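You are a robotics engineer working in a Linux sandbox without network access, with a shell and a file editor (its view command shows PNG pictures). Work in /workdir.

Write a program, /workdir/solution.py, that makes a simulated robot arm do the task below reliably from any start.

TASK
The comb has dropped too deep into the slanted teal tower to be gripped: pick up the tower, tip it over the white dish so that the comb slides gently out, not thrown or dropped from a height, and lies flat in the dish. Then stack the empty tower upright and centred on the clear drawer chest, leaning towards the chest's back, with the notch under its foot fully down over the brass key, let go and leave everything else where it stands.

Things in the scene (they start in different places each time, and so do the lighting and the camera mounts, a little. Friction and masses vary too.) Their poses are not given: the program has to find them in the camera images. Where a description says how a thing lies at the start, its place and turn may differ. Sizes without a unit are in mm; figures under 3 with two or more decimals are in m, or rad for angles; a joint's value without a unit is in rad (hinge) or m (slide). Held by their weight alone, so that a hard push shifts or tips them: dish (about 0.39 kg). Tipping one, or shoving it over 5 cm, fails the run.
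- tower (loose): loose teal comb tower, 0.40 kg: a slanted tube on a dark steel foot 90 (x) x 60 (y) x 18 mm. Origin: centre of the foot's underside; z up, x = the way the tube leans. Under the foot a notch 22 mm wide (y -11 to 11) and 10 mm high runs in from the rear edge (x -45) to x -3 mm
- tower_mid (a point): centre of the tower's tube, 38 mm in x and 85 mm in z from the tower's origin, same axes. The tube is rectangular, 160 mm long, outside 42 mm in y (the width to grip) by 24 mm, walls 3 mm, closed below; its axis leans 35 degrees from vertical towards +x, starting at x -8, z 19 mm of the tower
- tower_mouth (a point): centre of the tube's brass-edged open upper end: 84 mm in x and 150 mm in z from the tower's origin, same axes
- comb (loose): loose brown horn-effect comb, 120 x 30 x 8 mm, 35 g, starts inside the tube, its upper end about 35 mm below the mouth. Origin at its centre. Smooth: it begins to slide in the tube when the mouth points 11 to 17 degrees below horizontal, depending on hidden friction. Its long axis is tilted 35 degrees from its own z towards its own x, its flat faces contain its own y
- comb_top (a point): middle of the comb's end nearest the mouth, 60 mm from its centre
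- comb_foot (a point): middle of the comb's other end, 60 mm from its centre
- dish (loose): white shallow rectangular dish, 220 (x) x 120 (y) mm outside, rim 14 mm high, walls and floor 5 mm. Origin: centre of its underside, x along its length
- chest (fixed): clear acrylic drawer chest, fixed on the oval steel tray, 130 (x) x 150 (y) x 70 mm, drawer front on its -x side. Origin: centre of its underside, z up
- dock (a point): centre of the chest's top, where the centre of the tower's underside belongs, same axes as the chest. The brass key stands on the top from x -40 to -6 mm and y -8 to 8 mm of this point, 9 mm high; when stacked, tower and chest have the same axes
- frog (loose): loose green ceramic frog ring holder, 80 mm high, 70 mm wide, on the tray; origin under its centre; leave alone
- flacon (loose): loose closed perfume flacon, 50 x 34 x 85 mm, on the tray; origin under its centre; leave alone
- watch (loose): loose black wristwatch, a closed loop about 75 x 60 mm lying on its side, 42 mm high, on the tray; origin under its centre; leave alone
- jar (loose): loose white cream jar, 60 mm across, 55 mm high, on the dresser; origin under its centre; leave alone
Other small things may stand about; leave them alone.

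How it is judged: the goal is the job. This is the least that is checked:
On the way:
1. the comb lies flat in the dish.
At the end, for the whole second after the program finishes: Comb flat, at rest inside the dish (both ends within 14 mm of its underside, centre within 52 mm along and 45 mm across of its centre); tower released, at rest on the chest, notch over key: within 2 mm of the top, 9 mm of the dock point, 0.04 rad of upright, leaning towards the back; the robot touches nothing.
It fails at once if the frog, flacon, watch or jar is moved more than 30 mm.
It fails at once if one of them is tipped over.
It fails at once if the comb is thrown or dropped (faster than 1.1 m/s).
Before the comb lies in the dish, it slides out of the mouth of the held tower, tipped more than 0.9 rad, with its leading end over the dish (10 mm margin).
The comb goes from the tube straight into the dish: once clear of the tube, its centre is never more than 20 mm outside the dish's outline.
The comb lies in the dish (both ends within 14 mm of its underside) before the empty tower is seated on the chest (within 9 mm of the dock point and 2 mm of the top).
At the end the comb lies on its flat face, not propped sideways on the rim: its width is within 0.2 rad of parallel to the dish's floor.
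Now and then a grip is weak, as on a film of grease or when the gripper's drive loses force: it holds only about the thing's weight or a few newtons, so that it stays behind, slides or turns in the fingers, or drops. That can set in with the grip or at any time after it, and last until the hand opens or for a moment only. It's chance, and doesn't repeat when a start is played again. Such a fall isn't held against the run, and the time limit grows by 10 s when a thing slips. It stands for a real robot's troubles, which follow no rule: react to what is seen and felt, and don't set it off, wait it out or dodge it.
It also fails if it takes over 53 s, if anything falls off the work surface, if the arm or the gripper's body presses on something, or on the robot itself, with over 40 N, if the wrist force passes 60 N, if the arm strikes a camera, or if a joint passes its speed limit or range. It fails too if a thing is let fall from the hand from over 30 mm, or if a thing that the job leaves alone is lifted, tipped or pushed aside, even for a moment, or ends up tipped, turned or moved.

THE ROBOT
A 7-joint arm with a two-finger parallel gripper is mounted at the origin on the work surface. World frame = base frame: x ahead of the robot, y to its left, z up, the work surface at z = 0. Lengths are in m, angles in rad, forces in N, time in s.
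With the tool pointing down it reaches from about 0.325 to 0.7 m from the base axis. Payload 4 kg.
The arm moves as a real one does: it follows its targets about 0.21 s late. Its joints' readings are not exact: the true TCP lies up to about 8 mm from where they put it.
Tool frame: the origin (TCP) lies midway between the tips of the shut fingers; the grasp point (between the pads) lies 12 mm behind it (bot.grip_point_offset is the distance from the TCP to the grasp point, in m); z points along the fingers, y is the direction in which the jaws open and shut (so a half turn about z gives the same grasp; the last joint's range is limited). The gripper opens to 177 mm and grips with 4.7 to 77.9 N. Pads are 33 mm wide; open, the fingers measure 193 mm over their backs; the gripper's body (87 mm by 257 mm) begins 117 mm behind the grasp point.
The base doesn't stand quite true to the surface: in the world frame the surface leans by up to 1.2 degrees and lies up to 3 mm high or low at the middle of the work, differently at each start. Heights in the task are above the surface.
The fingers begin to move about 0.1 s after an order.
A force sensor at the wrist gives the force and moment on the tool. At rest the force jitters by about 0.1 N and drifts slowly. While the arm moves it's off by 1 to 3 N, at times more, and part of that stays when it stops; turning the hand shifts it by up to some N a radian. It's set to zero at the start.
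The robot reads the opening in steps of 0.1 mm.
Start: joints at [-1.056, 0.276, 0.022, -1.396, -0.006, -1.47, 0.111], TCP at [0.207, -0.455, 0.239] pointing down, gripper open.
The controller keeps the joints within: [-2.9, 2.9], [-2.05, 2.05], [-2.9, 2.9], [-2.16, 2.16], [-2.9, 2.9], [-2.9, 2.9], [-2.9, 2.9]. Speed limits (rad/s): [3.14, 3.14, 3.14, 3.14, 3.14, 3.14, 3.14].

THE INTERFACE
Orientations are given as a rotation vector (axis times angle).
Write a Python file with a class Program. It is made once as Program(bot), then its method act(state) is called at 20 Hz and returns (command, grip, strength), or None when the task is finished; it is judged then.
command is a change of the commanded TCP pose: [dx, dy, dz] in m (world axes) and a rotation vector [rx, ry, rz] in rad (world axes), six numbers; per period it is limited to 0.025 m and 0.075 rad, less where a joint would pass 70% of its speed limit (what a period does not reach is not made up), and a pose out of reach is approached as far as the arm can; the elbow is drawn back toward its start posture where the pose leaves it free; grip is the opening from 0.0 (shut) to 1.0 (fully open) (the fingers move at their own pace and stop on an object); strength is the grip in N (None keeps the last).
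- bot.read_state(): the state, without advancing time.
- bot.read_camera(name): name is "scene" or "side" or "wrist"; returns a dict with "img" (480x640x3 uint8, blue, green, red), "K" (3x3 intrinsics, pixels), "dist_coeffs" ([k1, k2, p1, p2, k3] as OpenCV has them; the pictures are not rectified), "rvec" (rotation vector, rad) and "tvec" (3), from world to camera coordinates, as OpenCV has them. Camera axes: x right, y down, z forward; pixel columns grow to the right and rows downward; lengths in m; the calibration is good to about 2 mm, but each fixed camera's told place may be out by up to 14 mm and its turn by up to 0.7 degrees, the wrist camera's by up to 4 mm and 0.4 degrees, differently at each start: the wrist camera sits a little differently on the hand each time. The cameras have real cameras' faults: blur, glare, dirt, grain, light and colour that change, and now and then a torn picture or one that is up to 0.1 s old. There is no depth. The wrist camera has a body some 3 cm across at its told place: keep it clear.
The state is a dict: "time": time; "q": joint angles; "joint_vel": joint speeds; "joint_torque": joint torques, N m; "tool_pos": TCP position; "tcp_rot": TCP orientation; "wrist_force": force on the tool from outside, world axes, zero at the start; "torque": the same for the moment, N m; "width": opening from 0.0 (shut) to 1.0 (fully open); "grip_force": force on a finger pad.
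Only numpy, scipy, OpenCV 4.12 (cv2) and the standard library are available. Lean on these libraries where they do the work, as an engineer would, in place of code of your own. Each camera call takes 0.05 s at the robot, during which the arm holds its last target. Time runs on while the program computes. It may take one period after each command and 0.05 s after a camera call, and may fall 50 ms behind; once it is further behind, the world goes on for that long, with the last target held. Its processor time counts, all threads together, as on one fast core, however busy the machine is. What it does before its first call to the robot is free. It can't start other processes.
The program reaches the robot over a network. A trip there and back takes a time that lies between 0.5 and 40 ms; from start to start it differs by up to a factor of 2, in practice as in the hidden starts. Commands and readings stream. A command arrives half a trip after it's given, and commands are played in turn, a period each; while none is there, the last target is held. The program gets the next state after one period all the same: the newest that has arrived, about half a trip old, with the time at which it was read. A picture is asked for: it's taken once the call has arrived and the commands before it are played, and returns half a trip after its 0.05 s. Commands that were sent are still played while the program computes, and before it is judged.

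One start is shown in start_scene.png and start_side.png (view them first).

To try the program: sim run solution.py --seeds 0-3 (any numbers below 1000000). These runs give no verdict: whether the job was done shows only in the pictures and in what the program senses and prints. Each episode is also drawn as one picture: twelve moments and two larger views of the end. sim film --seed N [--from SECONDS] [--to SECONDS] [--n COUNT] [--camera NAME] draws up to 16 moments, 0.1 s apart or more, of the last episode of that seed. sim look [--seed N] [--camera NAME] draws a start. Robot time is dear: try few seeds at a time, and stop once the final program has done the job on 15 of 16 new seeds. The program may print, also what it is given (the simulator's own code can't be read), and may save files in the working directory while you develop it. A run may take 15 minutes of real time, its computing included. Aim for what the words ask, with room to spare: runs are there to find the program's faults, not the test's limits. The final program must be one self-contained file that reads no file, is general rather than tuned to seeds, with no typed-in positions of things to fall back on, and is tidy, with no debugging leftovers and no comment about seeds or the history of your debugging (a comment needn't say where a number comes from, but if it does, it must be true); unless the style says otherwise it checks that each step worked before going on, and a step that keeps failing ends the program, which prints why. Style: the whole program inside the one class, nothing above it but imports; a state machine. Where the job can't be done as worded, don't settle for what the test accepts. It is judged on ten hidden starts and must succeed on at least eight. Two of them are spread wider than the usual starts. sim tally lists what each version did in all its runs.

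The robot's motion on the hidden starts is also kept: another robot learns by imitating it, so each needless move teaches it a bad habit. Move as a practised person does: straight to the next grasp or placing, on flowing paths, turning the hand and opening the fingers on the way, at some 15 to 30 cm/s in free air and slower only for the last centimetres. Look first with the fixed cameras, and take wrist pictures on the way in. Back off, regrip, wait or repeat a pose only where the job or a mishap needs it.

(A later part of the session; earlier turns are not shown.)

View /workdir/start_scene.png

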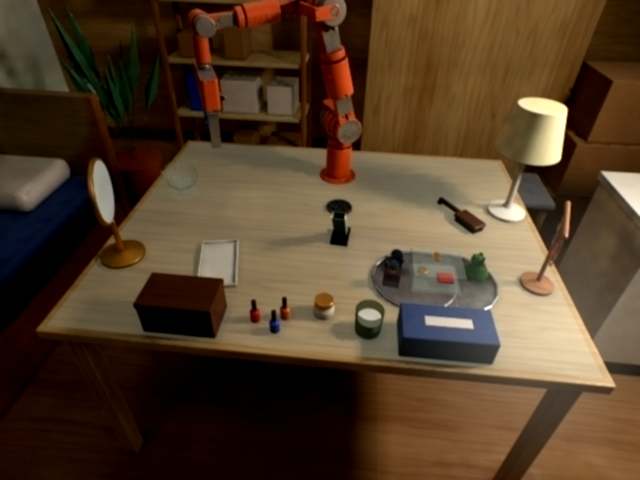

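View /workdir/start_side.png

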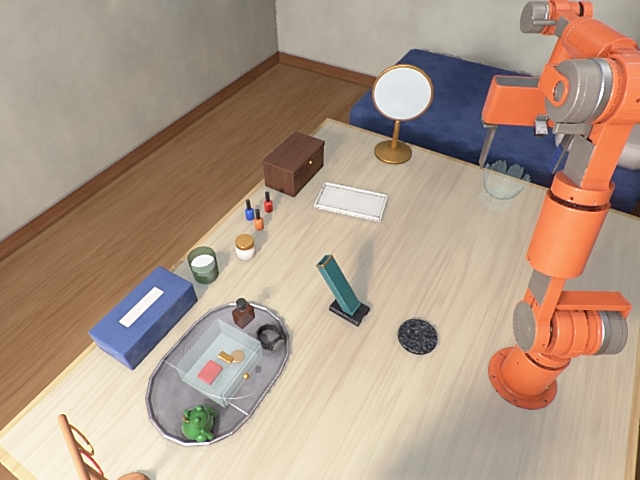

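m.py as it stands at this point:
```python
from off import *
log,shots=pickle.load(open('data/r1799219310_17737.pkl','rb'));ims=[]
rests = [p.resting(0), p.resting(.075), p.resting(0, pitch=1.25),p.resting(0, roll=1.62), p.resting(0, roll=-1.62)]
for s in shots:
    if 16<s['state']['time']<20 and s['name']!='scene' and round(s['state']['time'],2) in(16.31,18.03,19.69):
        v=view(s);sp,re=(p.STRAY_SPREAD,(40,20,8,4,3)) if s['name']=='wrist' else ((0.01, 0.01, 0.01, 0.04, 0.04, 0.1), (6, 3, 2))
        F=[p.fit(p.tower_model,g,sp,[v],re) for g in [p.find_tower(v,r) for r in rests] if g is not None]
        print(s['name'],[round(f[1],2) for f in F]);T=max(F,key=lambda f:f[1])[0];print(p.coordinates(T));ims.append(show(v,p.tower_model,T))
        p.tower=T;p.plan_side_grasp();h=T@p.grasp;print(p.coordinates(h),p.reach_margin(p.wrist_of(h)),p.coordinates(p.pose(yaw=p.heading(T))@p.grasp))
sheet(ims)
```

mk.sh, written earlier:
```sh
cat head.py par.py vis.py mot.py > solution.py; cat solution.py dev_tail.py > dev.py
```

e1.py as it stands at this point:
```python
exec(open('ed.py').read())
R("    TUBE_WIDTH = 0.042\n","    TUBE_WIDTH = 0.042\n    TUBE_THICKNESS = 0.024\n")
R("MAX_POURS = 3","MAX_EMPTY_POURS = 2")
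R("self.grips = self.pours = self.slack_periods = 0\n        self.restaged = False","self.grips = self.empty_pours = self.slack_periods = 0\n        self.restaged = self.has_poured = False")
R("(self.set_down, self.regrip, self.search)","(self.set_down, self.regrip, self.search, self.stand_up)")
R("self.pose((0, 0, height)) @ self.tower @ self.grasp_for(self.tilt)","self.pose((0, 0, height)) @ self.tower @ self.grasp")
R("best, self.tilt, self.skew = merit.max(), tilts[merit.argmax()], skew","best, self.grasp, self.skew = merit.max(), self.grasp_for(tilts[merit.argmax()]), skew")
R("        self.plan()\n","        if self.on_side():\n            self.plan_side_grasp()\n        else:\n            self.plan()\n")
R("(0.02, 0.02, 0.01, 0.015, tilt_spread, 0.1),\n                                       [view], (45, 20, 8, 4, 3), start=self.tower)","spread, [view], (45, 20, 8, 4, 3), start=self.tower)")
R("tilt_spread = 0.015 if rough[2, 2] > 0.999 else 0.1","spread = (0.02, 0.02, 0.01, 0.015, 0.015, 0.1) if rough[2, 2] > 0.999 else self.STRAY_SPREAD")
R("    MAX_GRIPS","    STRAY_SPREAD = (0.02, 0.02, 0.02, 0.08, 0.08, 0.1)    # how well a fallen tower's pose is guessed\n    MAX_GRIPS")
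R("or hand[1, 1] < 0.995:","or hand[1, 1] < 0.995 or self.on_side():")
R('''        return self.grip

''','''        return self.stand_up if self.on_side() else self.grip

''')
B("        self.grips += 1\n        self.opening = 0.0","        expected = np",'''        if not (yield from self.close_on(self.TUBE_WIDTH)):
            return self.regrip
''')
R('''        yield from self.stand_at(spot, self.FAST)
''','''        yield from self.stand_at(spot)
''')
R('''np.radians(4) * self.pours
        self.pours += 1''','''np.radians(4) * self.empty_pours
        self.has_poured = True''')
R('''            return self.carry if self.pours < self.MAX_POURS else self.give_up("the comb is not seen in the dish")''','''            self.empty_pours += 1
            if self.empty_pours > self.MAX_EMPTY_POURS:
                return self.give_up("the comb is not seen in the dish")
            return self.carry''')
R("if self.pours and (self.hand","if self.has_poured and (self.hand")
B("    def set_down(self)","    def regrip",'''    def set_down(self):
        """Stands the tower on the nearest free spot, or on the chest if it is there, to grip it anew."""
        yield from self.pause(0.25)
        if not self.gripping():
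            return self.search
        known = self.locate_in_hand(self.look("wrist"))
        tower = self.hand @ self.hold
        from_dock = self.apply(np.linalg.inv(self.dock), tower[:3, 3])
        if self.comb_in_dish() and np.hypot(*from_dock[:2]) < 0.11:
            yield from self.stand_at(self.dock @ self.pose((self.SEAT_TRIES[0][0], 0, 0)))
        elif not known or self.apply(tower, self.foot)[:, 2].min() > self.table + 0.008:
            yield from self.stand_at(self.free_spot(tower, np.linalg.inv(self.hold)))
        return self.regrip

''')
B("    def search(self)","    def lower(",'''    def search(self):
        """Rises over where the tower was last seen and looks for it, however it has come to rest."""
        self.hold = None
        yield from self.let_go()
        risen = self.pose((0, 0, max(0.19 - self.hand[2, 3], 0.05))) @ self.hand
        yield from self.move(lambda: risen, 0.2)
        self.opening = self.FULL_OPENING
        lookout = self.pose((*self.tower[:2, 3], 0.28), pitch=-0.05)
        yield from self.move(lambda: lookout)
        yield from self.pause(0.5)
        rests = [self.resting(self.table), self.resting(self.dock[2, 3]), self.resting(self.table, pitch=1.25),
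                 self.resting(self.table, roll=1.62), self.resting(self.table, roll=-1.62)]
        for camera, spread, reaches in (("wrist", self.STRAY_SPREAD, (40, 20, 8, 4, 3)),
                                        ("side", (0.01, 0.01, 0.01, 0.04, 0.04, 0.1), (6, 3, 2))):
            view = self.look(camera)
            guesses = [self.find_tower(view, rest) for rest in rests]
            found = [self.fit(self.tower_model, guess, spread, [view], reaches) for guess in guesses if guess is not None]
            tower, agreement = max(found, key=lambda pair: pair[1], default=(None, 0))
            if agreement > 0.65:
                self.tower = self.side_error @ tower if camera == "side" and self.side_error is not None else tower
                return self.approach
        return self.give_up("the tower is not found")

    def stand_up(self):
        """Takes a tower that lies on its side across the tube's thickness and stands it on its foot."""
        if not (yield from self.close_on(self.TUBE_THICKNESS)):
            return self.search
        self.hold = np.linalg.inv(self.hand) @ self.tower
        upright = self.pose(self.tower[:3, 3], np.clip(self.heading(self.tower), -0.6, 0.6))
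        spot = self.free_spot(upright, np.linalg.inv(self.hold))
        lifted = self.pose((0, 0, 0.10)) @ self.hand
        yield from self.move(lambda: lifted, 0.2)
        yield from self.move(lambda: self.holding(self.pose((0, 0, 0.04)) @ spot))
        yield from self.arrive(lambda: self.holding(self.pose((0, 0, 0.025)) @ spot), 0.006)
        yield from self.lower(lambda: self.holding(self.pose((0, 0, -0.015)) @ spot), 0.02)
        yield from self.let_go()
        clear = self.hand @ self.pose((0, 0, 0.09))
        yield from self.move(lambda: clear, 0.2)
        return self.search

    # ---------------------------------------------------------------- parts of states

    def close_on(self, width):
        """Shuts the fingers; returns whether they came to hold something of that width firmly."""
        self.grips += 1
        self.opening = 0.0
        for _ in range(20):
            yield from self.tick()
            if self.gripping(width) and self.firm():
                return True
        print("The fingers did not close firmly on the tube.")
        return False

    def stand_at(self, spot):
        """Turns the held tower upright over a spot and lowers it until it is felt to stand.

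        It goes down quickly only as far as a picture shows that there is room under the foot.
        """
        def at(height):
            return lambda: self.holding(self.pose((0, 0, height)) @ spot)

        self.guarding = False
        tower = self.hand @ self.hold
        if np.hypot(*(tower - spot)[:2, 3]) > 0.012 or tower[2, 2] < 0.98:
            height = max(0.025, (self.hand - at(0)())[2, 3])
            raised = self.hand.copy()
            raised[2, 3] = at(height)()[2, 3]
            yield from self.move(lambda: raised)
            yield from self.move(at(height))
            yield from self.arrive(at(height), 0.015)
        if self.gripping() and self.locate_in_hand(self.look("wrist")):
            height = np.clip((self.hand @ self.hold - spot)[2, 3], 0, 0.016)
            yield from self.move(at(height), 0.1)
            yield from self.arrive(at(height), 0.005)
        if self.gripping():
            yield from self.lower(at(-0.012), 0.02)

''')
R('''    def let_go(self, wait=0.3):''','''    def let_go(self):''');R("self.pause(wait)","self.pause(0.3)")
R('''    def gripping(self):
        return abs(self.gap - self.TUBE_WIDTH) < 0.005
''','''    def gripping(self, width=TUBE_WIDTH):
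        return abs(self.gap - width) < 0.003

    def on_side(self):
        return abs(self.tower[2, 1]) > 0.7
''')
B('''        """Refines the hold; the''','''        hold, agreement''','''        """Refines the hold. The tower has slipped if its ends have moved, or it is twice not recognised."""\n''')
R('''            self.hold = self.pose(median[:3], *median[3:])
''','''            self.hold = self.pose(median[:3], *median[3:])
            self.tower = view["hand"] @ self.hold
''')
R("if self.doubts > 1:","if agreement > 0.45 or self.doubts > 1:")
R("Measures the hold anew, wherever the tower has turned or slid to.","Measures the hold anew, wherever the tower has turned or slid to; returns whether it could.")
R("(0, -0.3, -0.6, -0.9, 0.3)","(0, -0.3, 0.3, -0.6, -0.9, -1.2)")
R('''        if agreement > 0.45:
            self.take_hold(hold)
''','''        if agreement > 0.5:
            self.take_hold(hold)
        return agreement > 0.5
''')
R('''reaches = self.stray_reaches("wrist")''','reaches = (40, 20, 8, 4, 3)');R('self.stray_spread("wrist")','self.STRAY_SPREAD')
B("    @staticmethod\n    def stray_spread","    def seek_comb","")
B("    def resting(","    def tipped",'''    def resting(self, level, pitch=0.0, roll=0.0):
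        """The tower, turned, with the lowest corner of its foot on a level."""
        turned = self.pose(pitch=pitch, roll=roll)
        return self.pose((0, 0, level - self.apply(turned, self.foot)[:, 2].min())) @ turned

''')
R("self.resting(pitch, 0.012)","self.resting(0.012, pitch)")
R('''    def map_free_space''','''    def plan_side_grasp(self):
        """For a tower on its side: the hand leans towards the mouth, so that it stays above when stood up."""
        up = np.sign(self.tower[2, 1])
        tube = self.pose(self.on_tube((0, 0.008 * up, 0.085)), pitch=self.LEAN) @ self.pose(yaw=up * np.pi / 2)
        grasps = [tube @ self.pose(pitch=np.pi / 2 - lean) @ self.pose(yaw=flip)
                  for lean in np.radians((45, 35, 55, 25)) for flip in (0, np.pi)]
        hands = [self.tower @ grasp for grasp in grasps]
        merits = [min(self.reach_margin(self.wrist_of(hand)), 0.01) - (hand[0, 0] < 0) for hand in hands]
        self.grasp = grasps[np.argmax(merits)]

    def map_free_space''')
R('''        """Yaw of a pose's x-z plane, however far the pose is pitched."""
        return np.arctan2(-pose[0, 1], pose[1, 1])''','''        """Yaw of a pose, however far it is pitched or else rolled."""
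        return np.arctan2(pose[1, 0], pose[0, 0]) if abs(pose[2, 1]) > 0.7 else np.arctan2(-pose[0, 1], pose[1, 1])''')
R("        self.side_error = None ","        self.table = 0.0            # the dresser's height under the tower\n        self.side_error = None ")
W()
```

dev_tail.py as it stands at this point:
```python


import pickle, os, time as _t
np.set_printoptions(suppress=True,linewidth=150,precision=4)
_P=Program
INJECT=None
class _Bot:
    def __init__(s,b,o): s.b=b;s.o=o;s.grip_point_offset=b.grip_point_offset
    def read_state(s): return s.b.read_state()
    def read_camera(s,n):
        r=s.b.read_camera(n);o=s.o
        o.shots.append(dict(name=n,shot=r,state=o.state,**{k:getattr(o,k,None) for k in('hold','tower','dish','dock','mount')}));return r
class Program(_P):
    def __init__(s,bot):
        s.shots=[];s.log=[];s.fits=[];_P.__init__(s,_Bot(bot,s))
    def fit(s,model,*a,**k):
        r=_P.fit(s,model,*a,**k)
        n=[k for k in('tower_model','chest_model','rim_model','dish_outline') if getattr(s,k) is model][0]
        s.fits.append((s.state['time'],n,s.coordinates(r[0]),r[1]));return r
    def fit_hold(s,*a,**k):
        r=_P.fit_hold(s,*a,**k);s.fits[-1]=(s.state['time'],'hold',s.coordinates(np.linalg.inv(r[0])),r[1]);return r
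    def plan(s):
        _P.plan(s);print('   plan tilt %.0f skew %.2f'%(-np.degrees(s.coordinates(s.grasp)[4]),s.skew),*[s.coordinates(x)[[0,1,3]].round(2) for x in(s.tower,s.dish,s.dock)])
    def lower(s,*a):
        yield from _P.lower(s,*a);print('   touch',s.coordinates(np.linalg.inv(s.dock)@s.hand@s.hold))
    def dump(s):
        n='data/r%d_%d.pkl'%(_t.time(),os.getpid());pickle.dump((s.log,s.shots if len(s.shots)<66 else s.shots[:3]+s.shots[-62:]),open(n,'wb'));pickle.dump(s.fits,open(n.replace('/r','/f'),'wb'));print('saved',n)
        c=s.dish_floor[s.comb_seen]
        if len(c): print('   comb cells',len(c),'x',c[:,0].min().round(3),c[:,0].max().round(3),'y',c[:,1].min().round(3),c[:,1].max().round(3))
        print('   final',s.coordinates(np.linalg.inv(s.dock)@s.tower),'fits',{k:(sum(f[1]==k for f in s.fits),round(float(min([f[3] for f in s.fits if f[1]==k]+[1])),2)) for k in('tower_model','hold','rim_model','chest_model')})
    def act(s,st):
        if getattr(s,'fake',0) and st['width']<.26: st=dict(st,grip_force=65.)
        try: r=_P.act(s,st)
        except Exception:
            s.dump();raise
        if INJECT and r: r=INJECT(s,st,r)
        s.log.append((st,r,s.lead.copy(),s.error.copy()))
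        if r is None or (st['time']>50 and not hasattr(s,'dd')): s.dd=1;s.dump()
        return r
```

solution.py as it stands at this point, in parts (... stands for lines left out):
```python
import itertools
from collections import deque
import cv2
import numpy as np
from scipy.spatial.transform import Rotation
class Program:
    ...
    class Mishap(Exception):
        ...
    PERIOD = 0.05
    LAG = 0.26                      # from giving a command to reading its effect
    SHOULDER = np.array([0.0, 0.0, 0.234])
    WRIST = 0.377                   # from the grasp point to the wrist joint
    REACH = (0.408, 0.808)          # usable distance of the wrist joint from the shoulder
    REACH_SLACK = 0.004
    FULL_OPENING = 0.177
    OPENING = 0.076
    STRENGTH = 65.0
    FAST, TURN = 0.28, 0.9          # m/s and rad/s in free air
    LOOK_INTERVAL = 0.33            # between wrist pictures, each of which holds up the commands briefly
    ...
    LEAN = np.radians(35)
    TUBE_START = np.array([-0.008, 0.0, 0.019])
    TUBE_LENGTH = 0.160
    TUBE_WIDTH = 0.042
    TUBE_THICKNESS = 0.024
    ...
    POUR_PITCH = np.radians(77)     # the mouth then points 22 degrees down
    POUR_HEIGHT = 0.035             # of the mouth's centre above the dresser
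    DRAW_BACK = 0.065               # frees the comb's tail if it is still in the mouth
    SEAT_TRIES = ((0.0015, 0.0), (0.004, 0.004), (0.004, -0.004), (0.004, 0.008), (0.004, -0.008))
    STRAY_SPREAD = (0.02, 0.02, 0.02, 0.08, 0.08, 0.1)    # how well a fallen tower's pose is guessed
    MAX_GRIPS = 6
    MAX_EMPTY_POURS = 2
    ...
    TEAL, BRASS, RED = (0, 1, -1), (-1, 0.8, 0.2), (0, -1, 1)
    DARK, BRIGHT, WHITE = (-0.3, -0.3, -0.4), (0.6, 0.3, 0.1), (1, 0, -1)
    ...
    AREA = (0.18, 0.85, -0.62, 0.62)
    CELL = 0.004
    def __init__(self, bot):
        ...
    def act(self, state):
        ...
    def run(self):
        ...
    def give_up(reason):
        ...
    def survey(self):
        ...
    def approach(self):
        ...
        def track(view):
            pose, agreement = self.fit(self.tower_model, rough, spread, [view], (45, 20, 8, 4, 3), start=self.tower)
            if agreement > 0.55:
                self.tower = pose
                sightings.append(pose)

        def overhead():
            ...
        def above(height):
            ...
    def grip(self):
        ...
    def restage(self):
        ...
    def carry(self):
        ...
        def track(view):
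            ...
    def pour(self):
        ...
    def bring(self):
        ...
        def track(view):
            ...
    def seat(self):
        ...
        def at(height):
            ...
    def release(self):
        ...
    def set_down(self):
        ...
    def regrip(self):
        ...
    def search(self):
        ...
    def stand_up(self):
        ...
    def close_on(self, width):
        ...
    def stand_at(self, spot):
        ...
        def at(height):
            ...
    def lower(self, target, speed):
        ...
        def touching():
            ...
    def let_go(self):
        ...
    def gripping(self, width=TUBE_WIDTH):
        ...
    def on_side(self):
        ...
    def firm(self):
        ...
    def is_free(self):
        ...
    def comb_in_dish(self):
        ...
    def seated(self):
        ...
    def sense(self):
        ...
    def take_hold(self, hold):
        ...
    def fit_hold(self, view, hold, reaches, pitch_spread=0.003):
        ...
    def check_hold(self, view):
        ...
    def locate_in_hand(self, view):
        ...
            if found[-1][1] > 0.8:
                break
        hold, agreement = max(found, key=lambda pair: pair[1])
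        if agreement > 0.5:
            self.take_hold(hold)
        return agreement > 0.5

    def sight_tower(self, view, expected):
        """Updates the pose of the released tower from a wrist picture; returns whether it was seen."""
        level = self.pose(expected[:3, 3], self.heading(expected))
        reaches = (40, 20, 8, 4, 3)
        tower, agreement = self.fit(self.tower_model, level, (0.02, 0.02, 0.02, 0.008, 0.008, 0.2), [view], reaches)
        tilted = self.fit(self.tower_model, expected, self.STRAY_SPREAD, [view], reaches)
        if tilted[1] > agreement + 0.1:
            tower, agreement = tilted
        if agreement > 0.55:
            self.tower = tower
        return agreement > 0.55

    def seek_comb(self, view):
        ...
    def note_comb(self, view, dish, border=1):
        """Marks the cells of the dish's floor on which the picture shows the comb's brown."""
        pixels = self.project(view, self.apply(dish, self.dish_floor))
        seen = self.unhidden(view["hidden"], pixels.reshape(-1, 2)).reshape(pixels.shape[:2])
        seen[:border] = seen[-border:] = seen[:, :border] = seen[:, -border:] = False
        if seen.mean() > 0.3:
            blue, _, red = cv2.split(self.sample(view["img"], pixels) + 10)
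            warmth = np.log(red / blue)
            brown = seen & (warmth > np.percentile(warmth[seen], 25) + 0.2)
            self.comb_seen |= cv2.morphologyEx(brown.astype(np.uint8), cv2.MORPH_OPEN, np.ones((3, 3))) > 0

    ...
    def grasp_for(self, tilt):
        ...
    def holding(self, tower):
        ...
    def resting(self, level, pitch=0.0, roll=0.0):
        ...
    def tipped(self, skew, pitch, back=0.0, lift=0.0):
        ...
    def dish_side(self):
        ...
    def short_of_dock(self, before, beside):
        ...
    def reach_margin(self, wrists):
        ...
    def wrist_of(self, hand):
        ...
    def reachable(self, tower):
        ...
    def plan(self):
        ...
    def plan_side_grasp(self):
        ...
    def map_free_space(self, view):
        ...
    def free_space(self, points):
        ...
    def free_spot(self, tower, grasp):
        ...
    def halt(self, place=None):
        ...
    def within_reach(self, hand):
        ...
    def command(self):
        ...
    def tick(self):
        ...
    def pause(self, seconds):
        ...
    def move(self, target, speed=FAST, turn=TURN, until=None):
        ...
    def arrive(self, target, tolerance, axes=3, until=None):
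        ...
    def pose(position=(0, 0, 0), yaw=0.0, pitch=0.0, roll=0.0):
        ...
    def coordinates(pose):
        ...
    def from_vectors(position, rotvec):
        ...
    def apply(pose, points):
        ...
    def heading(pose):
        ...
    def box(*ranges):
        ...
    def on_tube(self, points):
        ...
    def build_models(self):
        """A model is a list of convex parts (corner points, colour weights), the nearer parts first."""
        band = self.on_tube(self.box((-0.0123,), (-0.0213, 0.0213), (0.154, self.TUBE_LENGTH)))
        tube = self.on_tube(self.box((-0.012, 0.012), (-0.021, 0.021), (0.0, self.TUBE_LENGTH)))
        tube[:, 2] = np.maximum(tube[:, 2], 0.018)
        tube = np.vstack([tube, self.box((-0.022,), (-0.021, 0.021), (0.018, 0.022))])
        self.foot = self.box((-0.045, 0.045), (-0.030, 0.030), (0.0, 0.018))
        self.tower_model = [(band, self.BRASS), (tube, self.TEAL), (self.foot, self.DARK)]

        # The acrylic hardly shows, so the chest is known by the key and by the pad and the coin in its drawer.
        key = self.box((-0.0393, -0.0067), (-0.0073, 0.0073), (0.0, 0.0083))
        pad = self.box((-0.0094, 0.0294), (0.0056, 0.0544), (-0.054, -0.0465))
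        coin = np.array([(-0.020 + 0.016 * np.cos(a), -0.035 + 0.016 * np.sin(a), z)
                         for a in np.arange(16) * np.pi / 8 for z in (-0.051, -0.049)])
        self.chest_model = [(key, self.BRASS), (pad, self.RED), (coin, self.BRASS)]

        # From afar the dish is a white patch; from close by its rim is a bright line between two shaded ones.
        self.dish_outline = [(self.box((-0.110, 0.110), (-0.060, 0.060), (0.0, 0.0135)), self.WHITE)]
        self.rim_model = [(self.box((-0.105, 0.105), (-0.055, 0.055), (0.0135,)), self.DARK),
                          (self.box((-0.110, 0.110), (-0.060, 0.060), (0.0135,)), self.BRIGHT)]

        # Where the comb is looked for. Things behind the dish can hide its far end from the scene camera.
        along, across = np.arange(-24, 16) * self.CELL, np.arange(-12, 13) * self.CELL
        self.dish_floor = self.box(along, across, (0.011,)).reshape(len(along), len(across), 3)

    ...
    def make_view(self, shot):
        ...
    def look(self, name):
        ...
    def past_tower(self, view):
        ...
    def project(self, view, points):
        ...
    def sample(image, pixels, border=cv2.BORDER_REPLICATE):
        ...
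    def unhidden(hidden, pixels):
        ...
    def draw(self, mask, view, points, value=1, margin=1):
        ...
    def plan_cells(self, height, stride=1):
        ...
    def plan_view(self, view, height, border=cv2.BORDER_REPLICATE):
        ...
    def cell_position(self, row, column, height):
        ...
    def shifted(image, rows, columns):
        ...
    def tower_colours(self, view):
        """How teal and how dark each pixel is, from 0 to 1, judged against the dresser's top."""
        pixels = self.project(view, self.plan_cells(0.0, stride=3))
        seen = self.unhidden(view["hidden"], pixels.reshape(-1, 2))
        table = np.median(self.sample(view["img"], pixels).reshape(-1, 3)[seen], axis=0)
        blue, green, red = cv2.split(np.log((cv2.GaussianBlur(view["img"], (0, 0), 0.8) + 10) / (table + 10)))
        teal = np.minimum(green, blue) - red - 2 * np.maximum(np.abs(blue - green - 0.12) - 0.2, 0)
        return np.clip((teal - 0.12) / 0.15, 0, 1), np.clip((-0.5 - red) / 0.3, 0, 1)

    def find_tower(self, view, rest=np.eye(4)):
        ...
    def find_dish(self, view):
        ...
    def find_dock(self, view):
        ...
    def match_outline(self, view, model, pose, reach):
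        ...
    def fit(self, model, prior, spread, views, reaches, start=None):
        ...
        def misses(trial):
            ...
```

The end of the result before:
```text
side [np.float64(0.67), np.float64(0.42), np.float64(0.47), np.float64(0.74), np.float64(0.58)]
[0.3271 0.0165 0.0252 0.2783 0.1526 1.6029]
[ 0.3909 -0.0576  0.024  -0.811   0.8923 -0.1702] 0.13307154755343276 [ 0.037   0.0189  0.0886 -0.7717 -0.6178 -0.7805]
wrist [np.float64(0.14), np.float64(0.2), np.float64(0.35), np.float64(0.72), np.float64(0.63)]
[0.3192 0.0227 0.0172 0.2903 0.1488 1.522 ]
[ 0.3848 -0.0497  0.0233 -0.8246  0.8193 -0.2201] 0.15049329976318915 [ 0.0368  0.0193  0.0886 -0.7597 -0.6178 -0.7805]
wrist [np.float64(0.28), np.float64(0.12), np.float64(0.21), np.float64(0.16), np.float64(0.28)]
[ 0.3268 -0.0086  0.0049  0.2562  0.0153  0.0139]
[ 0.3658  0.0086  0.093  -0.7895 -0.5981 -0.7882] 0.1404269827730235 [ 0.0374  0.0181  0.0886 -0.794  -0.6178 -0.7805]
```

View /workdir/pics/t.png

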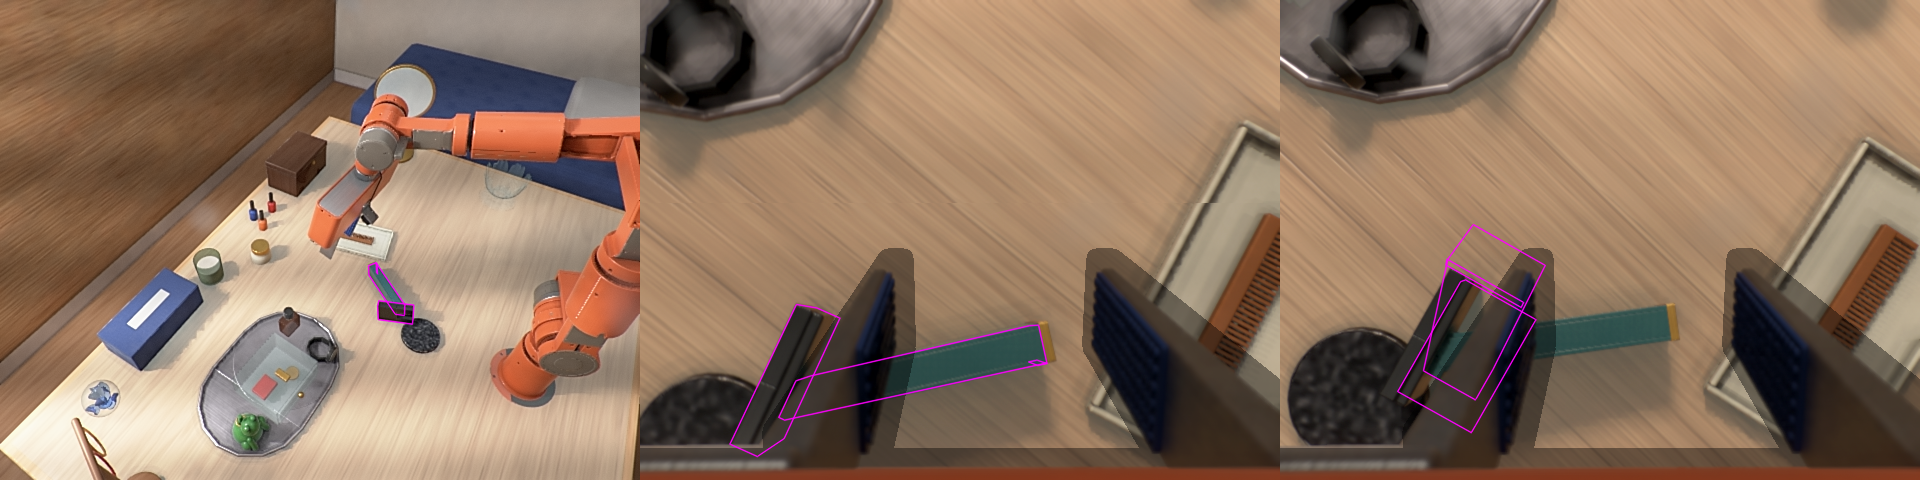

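```bash
cd /workdir; cat > e1.py <<'E'
exec(open('ed.py').read())
B("        tube = self.on_tube(self.box((-0.012, 0.012), (-0.021","        # The acrylic",'''        root = self.on_tube(self.box((-0.012, 0.012), (-0.021, 0.021), (0.0,)))
        root[:, 2] = np.maximum(root[:, 2], 0.018)
        root = np.vstack([root, self.box((-0.022,), (-0.021, 0.021), (0.018, 0.022))])
        tube, up_to_band = (np.vstack([root, self.on_tube(self.box((-0.012, 0.012), (-0.021, 0.021), (length,)))])
                            for length in (self.TUBE_LENGTH, 0.154))
        self.foot = self.box((-0.045, 0.045), (-0.030, 0.030), (0.0, 0.018))
        self.tower_model = [(band, self.BRASS), (tube, self.TEAL), (self.foot, self.DARK)]
        self.side_on_model = [(up_to_band, self.TEAL), (self.foot, self.DARK)]

''')
R('''    def on_side(self):
        return abs(self.tower[2, 1]) > 0.7
''','''    @staticmethod
    def on_side(tower):
        return abs(tower[2, 1]) > 0.7
''')
R("self.on_side()","self.on_side(self.tower)",3)
R('''    @staticmethod
    def heading(pose):''','''    def heading(self, pose):''');R("if abs(pose[2, 1]) > 0.7 else","if self.on_side(pose) else")
R("self.fit(self.tower_model, rough, spread, [view], (45, 20, 8, 4, 3), start=self.tower)","self.fit_tower(view, rough, spread, (45, 20, 8, 4, 3), start=self.tower)")
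R("self.fit(self.tower_model, guess, spread, [view], reaches)","self.fit_tower(view, guess, spread, reaches)")
R("    def sight_tower(",'''    def fit_tower(self, view, prior, spread, reaches, start=None):
        model = self.side_on_model if self.on_side(prior) else self.tower_model
        return self.fit(model, prior, spread, [view], reaches, start)

    def sight_tower(''')
R("self.fit(self.tower_model, level, (0.02, 0.02, 0.02, 0.008, 0.008, 0.2), [view], reaches)","self.fit_tower(view, level, (0.02, 0.02, 0.02, 0.008, 0.008, 0.2), reaches)")
R("self.fit(self.tower_model, expected, self.STRAY_SPREAD, [view], reaches)","self.fit_tower(view, expected, self.STRAY_SPREAD, reaches)")
R("        return np.clip((teal - 0.12) / 0.15, 0, 1), np.clip((-0.5 - red) / 0.3, 0, 1)",'''        seen = 1 - view["hidden"]
        return seen * np.clip((teal - 0.12) / 0.15, 0, 1), seen * np.clip((-0.5 - red) / 0.3, 0, 1)''')
R('''        seen = self.unhidden(view["hidden"], pixels.reshape(-1, 2))
        table = np.median(self.sample(view["img"], pixels).reshape(-1, 3)[seen], axis=0)''','''        on_table = self.unhidden(view["hidden"], pixels.reshape(-1, 2))
        table = np.median(self.sample(view["img"], pixels).reshape(-1, 3)[on_table], axis=0)''')
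R("(0, 0.008 * up, 0.085)","(0, 0.010 * up, 0.110)");R("(45, 35, 55, 25)","(50, 40, 30)")
R("lifted = self.pose((0, 0, 0.10)) @ self.hand","lifted = self.pose((0, 0, 0.12)) @ self.hand")
W()
E
python3 e1.py; sed -i "s/for k in('tower_model','chest_model'/for k in('side_on_model','tower_model','chest_model'/" dev_tail.py; python3 m.py; rm data/r* data/f*;  cp inj.py i1.py; echo "SC=[((.54,.23),'weak',11.2,99),((.5,-.22),'open',5.9,.35),((.55,-.19),'open',11.9,.35),((.48,.26),'open',8.2,.35)]" >> i1.py; sh mk.sh i1.py; sim run dev.py --seeds 20,21,25,27 | tee o.txt
```

```text
side [np.float64(0.67), np.float64(0.42), np.float64(0.47), np.float64(0.74), np.float64(0.58)]
[0.3271 0.0165 0.0252 0.2783 0.1526 1.6029]
[ 0.4104 -0.0734  0.0232 -0.8374  0.9782 -0.1915] 0.09238655244899419 [ 0.0502  0.0248  0.1091 -0.8439 -0.5545 -0.7405]
wrist [np.float64(0.29), np.float64(0.32), np.float64(0.35), np.float64(0.68), np.float64(0.78)]
[ 0.4949 -0.1068  0.026   1.5693  0.1825 -1.5765]
[ 0.3858 -0.0507  0.0252 -0.5135 -0.6258 -0.1804] -0.13513875066393083 [ 0.0101  0.0551  0.1091 -0.7837  0.7887 -0.9507]
wrist [np.float64(0.13), np.float64(0.29), np.float64(0.2), np.float64(0.14), np.float64(0.17)]
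[ 0.2837  0.0136  0.0621  0.0239  0.0803 -0.0657]
[ 0.3474  0.0123  0.1669  1.1249 -0.46    0.7896] 0.1941599763515694 [ 0.0554 -0.0084  0.1091  1.1514 -0.5545  0.7405]
seed 20: ran (39.99 s, 0.24 s of it while the program computed)
  peaks (forces smoothed over 0.04 s; joint_speed as a share of its limit): {'wrist_N': 21.28, 'joint_speed': 0.37}
  printed:
      0.0 s  survey
      0.0 s  approach
       plan tilt 12 skew -0.24 [ 0.47 -0.    0.04] [0.54 0.23 0.35] [ 0.59 -0.34 -0.05]
       INJECT ((0.54, 0.23), 'weak', 11.2, 99)
      4.1 s  grip
      4.8 s  carry
      6.8 s  pour
     10.2 s  bring
    Mishap: the tower slipped in the fingers
     11.4 s  set_down
       touch [-0.1513  0.3354 -0.0733  0.0676  0.0013 -0.0007]
     15.4 s  regrip
     15.7 s  approach
       plan tilt 10 skew -0.16 [0.45 0.01 0.02] [0.53 0.24 0.35] [ 0.58 -0.33 -0.05]
     16.9 s  grip
     17.6 s  carry
     19.5 s  pour
    Mishap: the tower slipped in the fingers
     21.7 s  set_down
       touch [-0.2562  0.5314 -0.0772  0.2446 -0.0015  0.0015]
     25.6 s  regrip
     25.9 s  approach
       plan tilt 6 skew -0.32 [0.35 0.21 0.19] [0.53 0.24 0.35] [ 0.58 -0.33 -0.05]
     26.0 s  grip
     26.6 s  carry
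     28.4 s  pour
     31.7 s  bring
     35.3 s  seat
       touch [ 0.0016 -0.0004  0.0008 -0.0046 -0.0011 -0.0003]
     37.3 s  release
    Done: the comb lies in the dish and the tower stands on the chest.
    saved data/r1799219712_30811.pkl
       comb cells 137 x -0.016 0.048 y -0.032 0.008
       final [ 0.0011 -0.0003 -0.0005 -0.006   0.005   0.0041] fits {'tower_model': (11, 0.74), 'hold': (99, 0.08), 'rim_model': (17, 0.33), 'chest_model': (6, 0.97)}
seed 21: ran (21.72 s, 0.28 s of it while the program computed)
  peaks (forces smoothed over 0.04 s; joint_speed as a share of its limit): {'wrist_N': 10.98, 'joint_speed': 0.26}
  printed:
      0.0 s  survey
      0.0 s  approach
       plan tilt 16 skew 0.00 [ 0.48 -0.    0.42] [ 0.5  -0.22 -0.26] [ 0.53  0.31 -0.03]
       INJECT ((0.5, -0.22), 'open', 5.9, 0.35)
      4.2 s  grip
      4.9 s  carry
    Mishap: the tower slipped in the fingers
      5.3 s  set_down
       touch [-0.0615 -0.3479 -0.0546  0.2998 -0.0033 -0.0022]
      6.6 s  regrip
      6.9 s  approach
       plan tilt 16 skew 0.00 [ 0.47 -0.04  0.27] [ 0.52 -0.22 -0.26] [ 0.54  0.31 -0.03]
      7.6 s  grip
      8.3 s  carry
     10.3 s  pour
     13.5 s  bring
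     16.9 s  seat
       touch [ 0.0025 -0.0003  0.002   0.0038 -0.0022 -0.0001]
     19.0 s  release
    Done: the comb lies in the dish and the tower stands on the chest.
    saved data/r1799219639_30810.pkl
       comb cells 158 x -0.028 0.048 y -0.016 0.016
       final [ 0.0043 -0.0006  0.0001  0.0053  0.0032 -0.0012] fits {'tower_model': (9, 0.76), 'hold': (37, 0.71), 'rim_model': (5, 0.42), 'chest_model': (9, 0.76)}
seed 25: ran (24.4 s, 0.3 s of it while the program computed)
  peaks (forces smoothed over 0.04 s; joint_speed as a share of its limit): {'wrist_N': 9.75, 'joint_speed': 0.44}
  printed:
      0.0 s  survey
      0.0 s  approach
       plan tilt 20 skew 0.00 [0.52 0.04 0.34] [ 0.55 -0.19  0.2 ] [ 0.5   0.32 -0.11]
       INJECT ((0.55, -0.19), 'open', 11.9, 0.35)
      4.3 s  grip
      5.0 s  carry
      7.2 s  pour
     10.5 s  bring
    Mishap: the tower slipped in the fingers
     12.2 s  set_down
     12.5 s  search
     14.3 s  approach
       plan tilt 4 skew 0.00 [0.33 0.05 0.1 ] [ 0.55 -0.19  0.2 ] [ 0.5   0.32 -0.11]
     16.8 s  grip
     17.4 s  bring
     19.8 s  seat
       touch [ 0.0023 -0.0001 -0.0002 -0.0001 -0.0008  0.0004]
     21.7 s  release
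    Done: the comb lies in the dish and the tower stands on the chest.
    saved data/r1799219652_30813.pkl
       comb cells 210 x -0.056 0.048 y -0.012 0.02
       final [ 0.0055 -0.0004 -0.0032  0.0006  0.0036 -0.0051] fits {'tower_model': (14, 0.18), 'hold': (36, 0.23), 'rim_model': (5, 0.75), 'chest_model': (9, 0.94)}
seed 27: ran (37.2 s, 0.4 s of it while the program computed)
  peaks (forces smoothed over 0.04 s; joint_speed as a share of its limit): {'wrist_N': 9.5, 'joint_speed': 0.68}
  printed:
      0.0 s  survey
      0.0 s  approach
       plan tilt 8 skew 0.00 [0.43 0.04 0.23] [ 0.48  0.26 -0.22] [ 0.51 -0.21  0.  ]
       INJECT ((0.48, 0.26), 'open', 8.2, 0.35)
      4.3 s  grip
      4.9 s  carry
      7.1 s  pour
    Mishap: the tower slipped in the fingers
      8.6 s  set_down
      8.9 s  search
     11.7 s  approach
     16.3 s  stand_up
    The fingers did not close firmly on the tube.
     17.3 s  search
     20.2 s  approach
       plan tilt 20 skew 0.00 [ 0.28  0.3  -0.48] [ 0.49  0.26 -0.2 ] [ 0.52 -0.21  0.  ]
     23.4 s  grip
     24.6 s  carry
     25.9 s  pour
     29.2 s  bring
     32.5 s  seat
       touch [ 0.001  -0.0009 -0.0002 -0.0015 -0.0017 -0.0024]
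     34.5 s  release
    Done: the comb lies in the dish and the tower stands on the chest.
    saved data/r1799219694_30815.pkl
       comb cells 98 x -0.032 0.02 y -0.012 0.012
       final [ 0.0028 -0.0016 -0.0023 -0.0082  0.0028  0.0063] fits {'tower_model': (19, 0.22), 'hold': (44, 0.13), 'rim_model': (11, 0.3), 'chest_model': (8, 0.81)}
seed 20 drawn, picture: /workdir/pics/film_36_20.png
seed 21 drawn, picture: /workdir/pics/film_36_21.png
seed 25 drawn, picture: /workdir/pics/film_36_25.png
seed 27 drawn, picture: /workdir/pics/film_36_27.png
4 run
```

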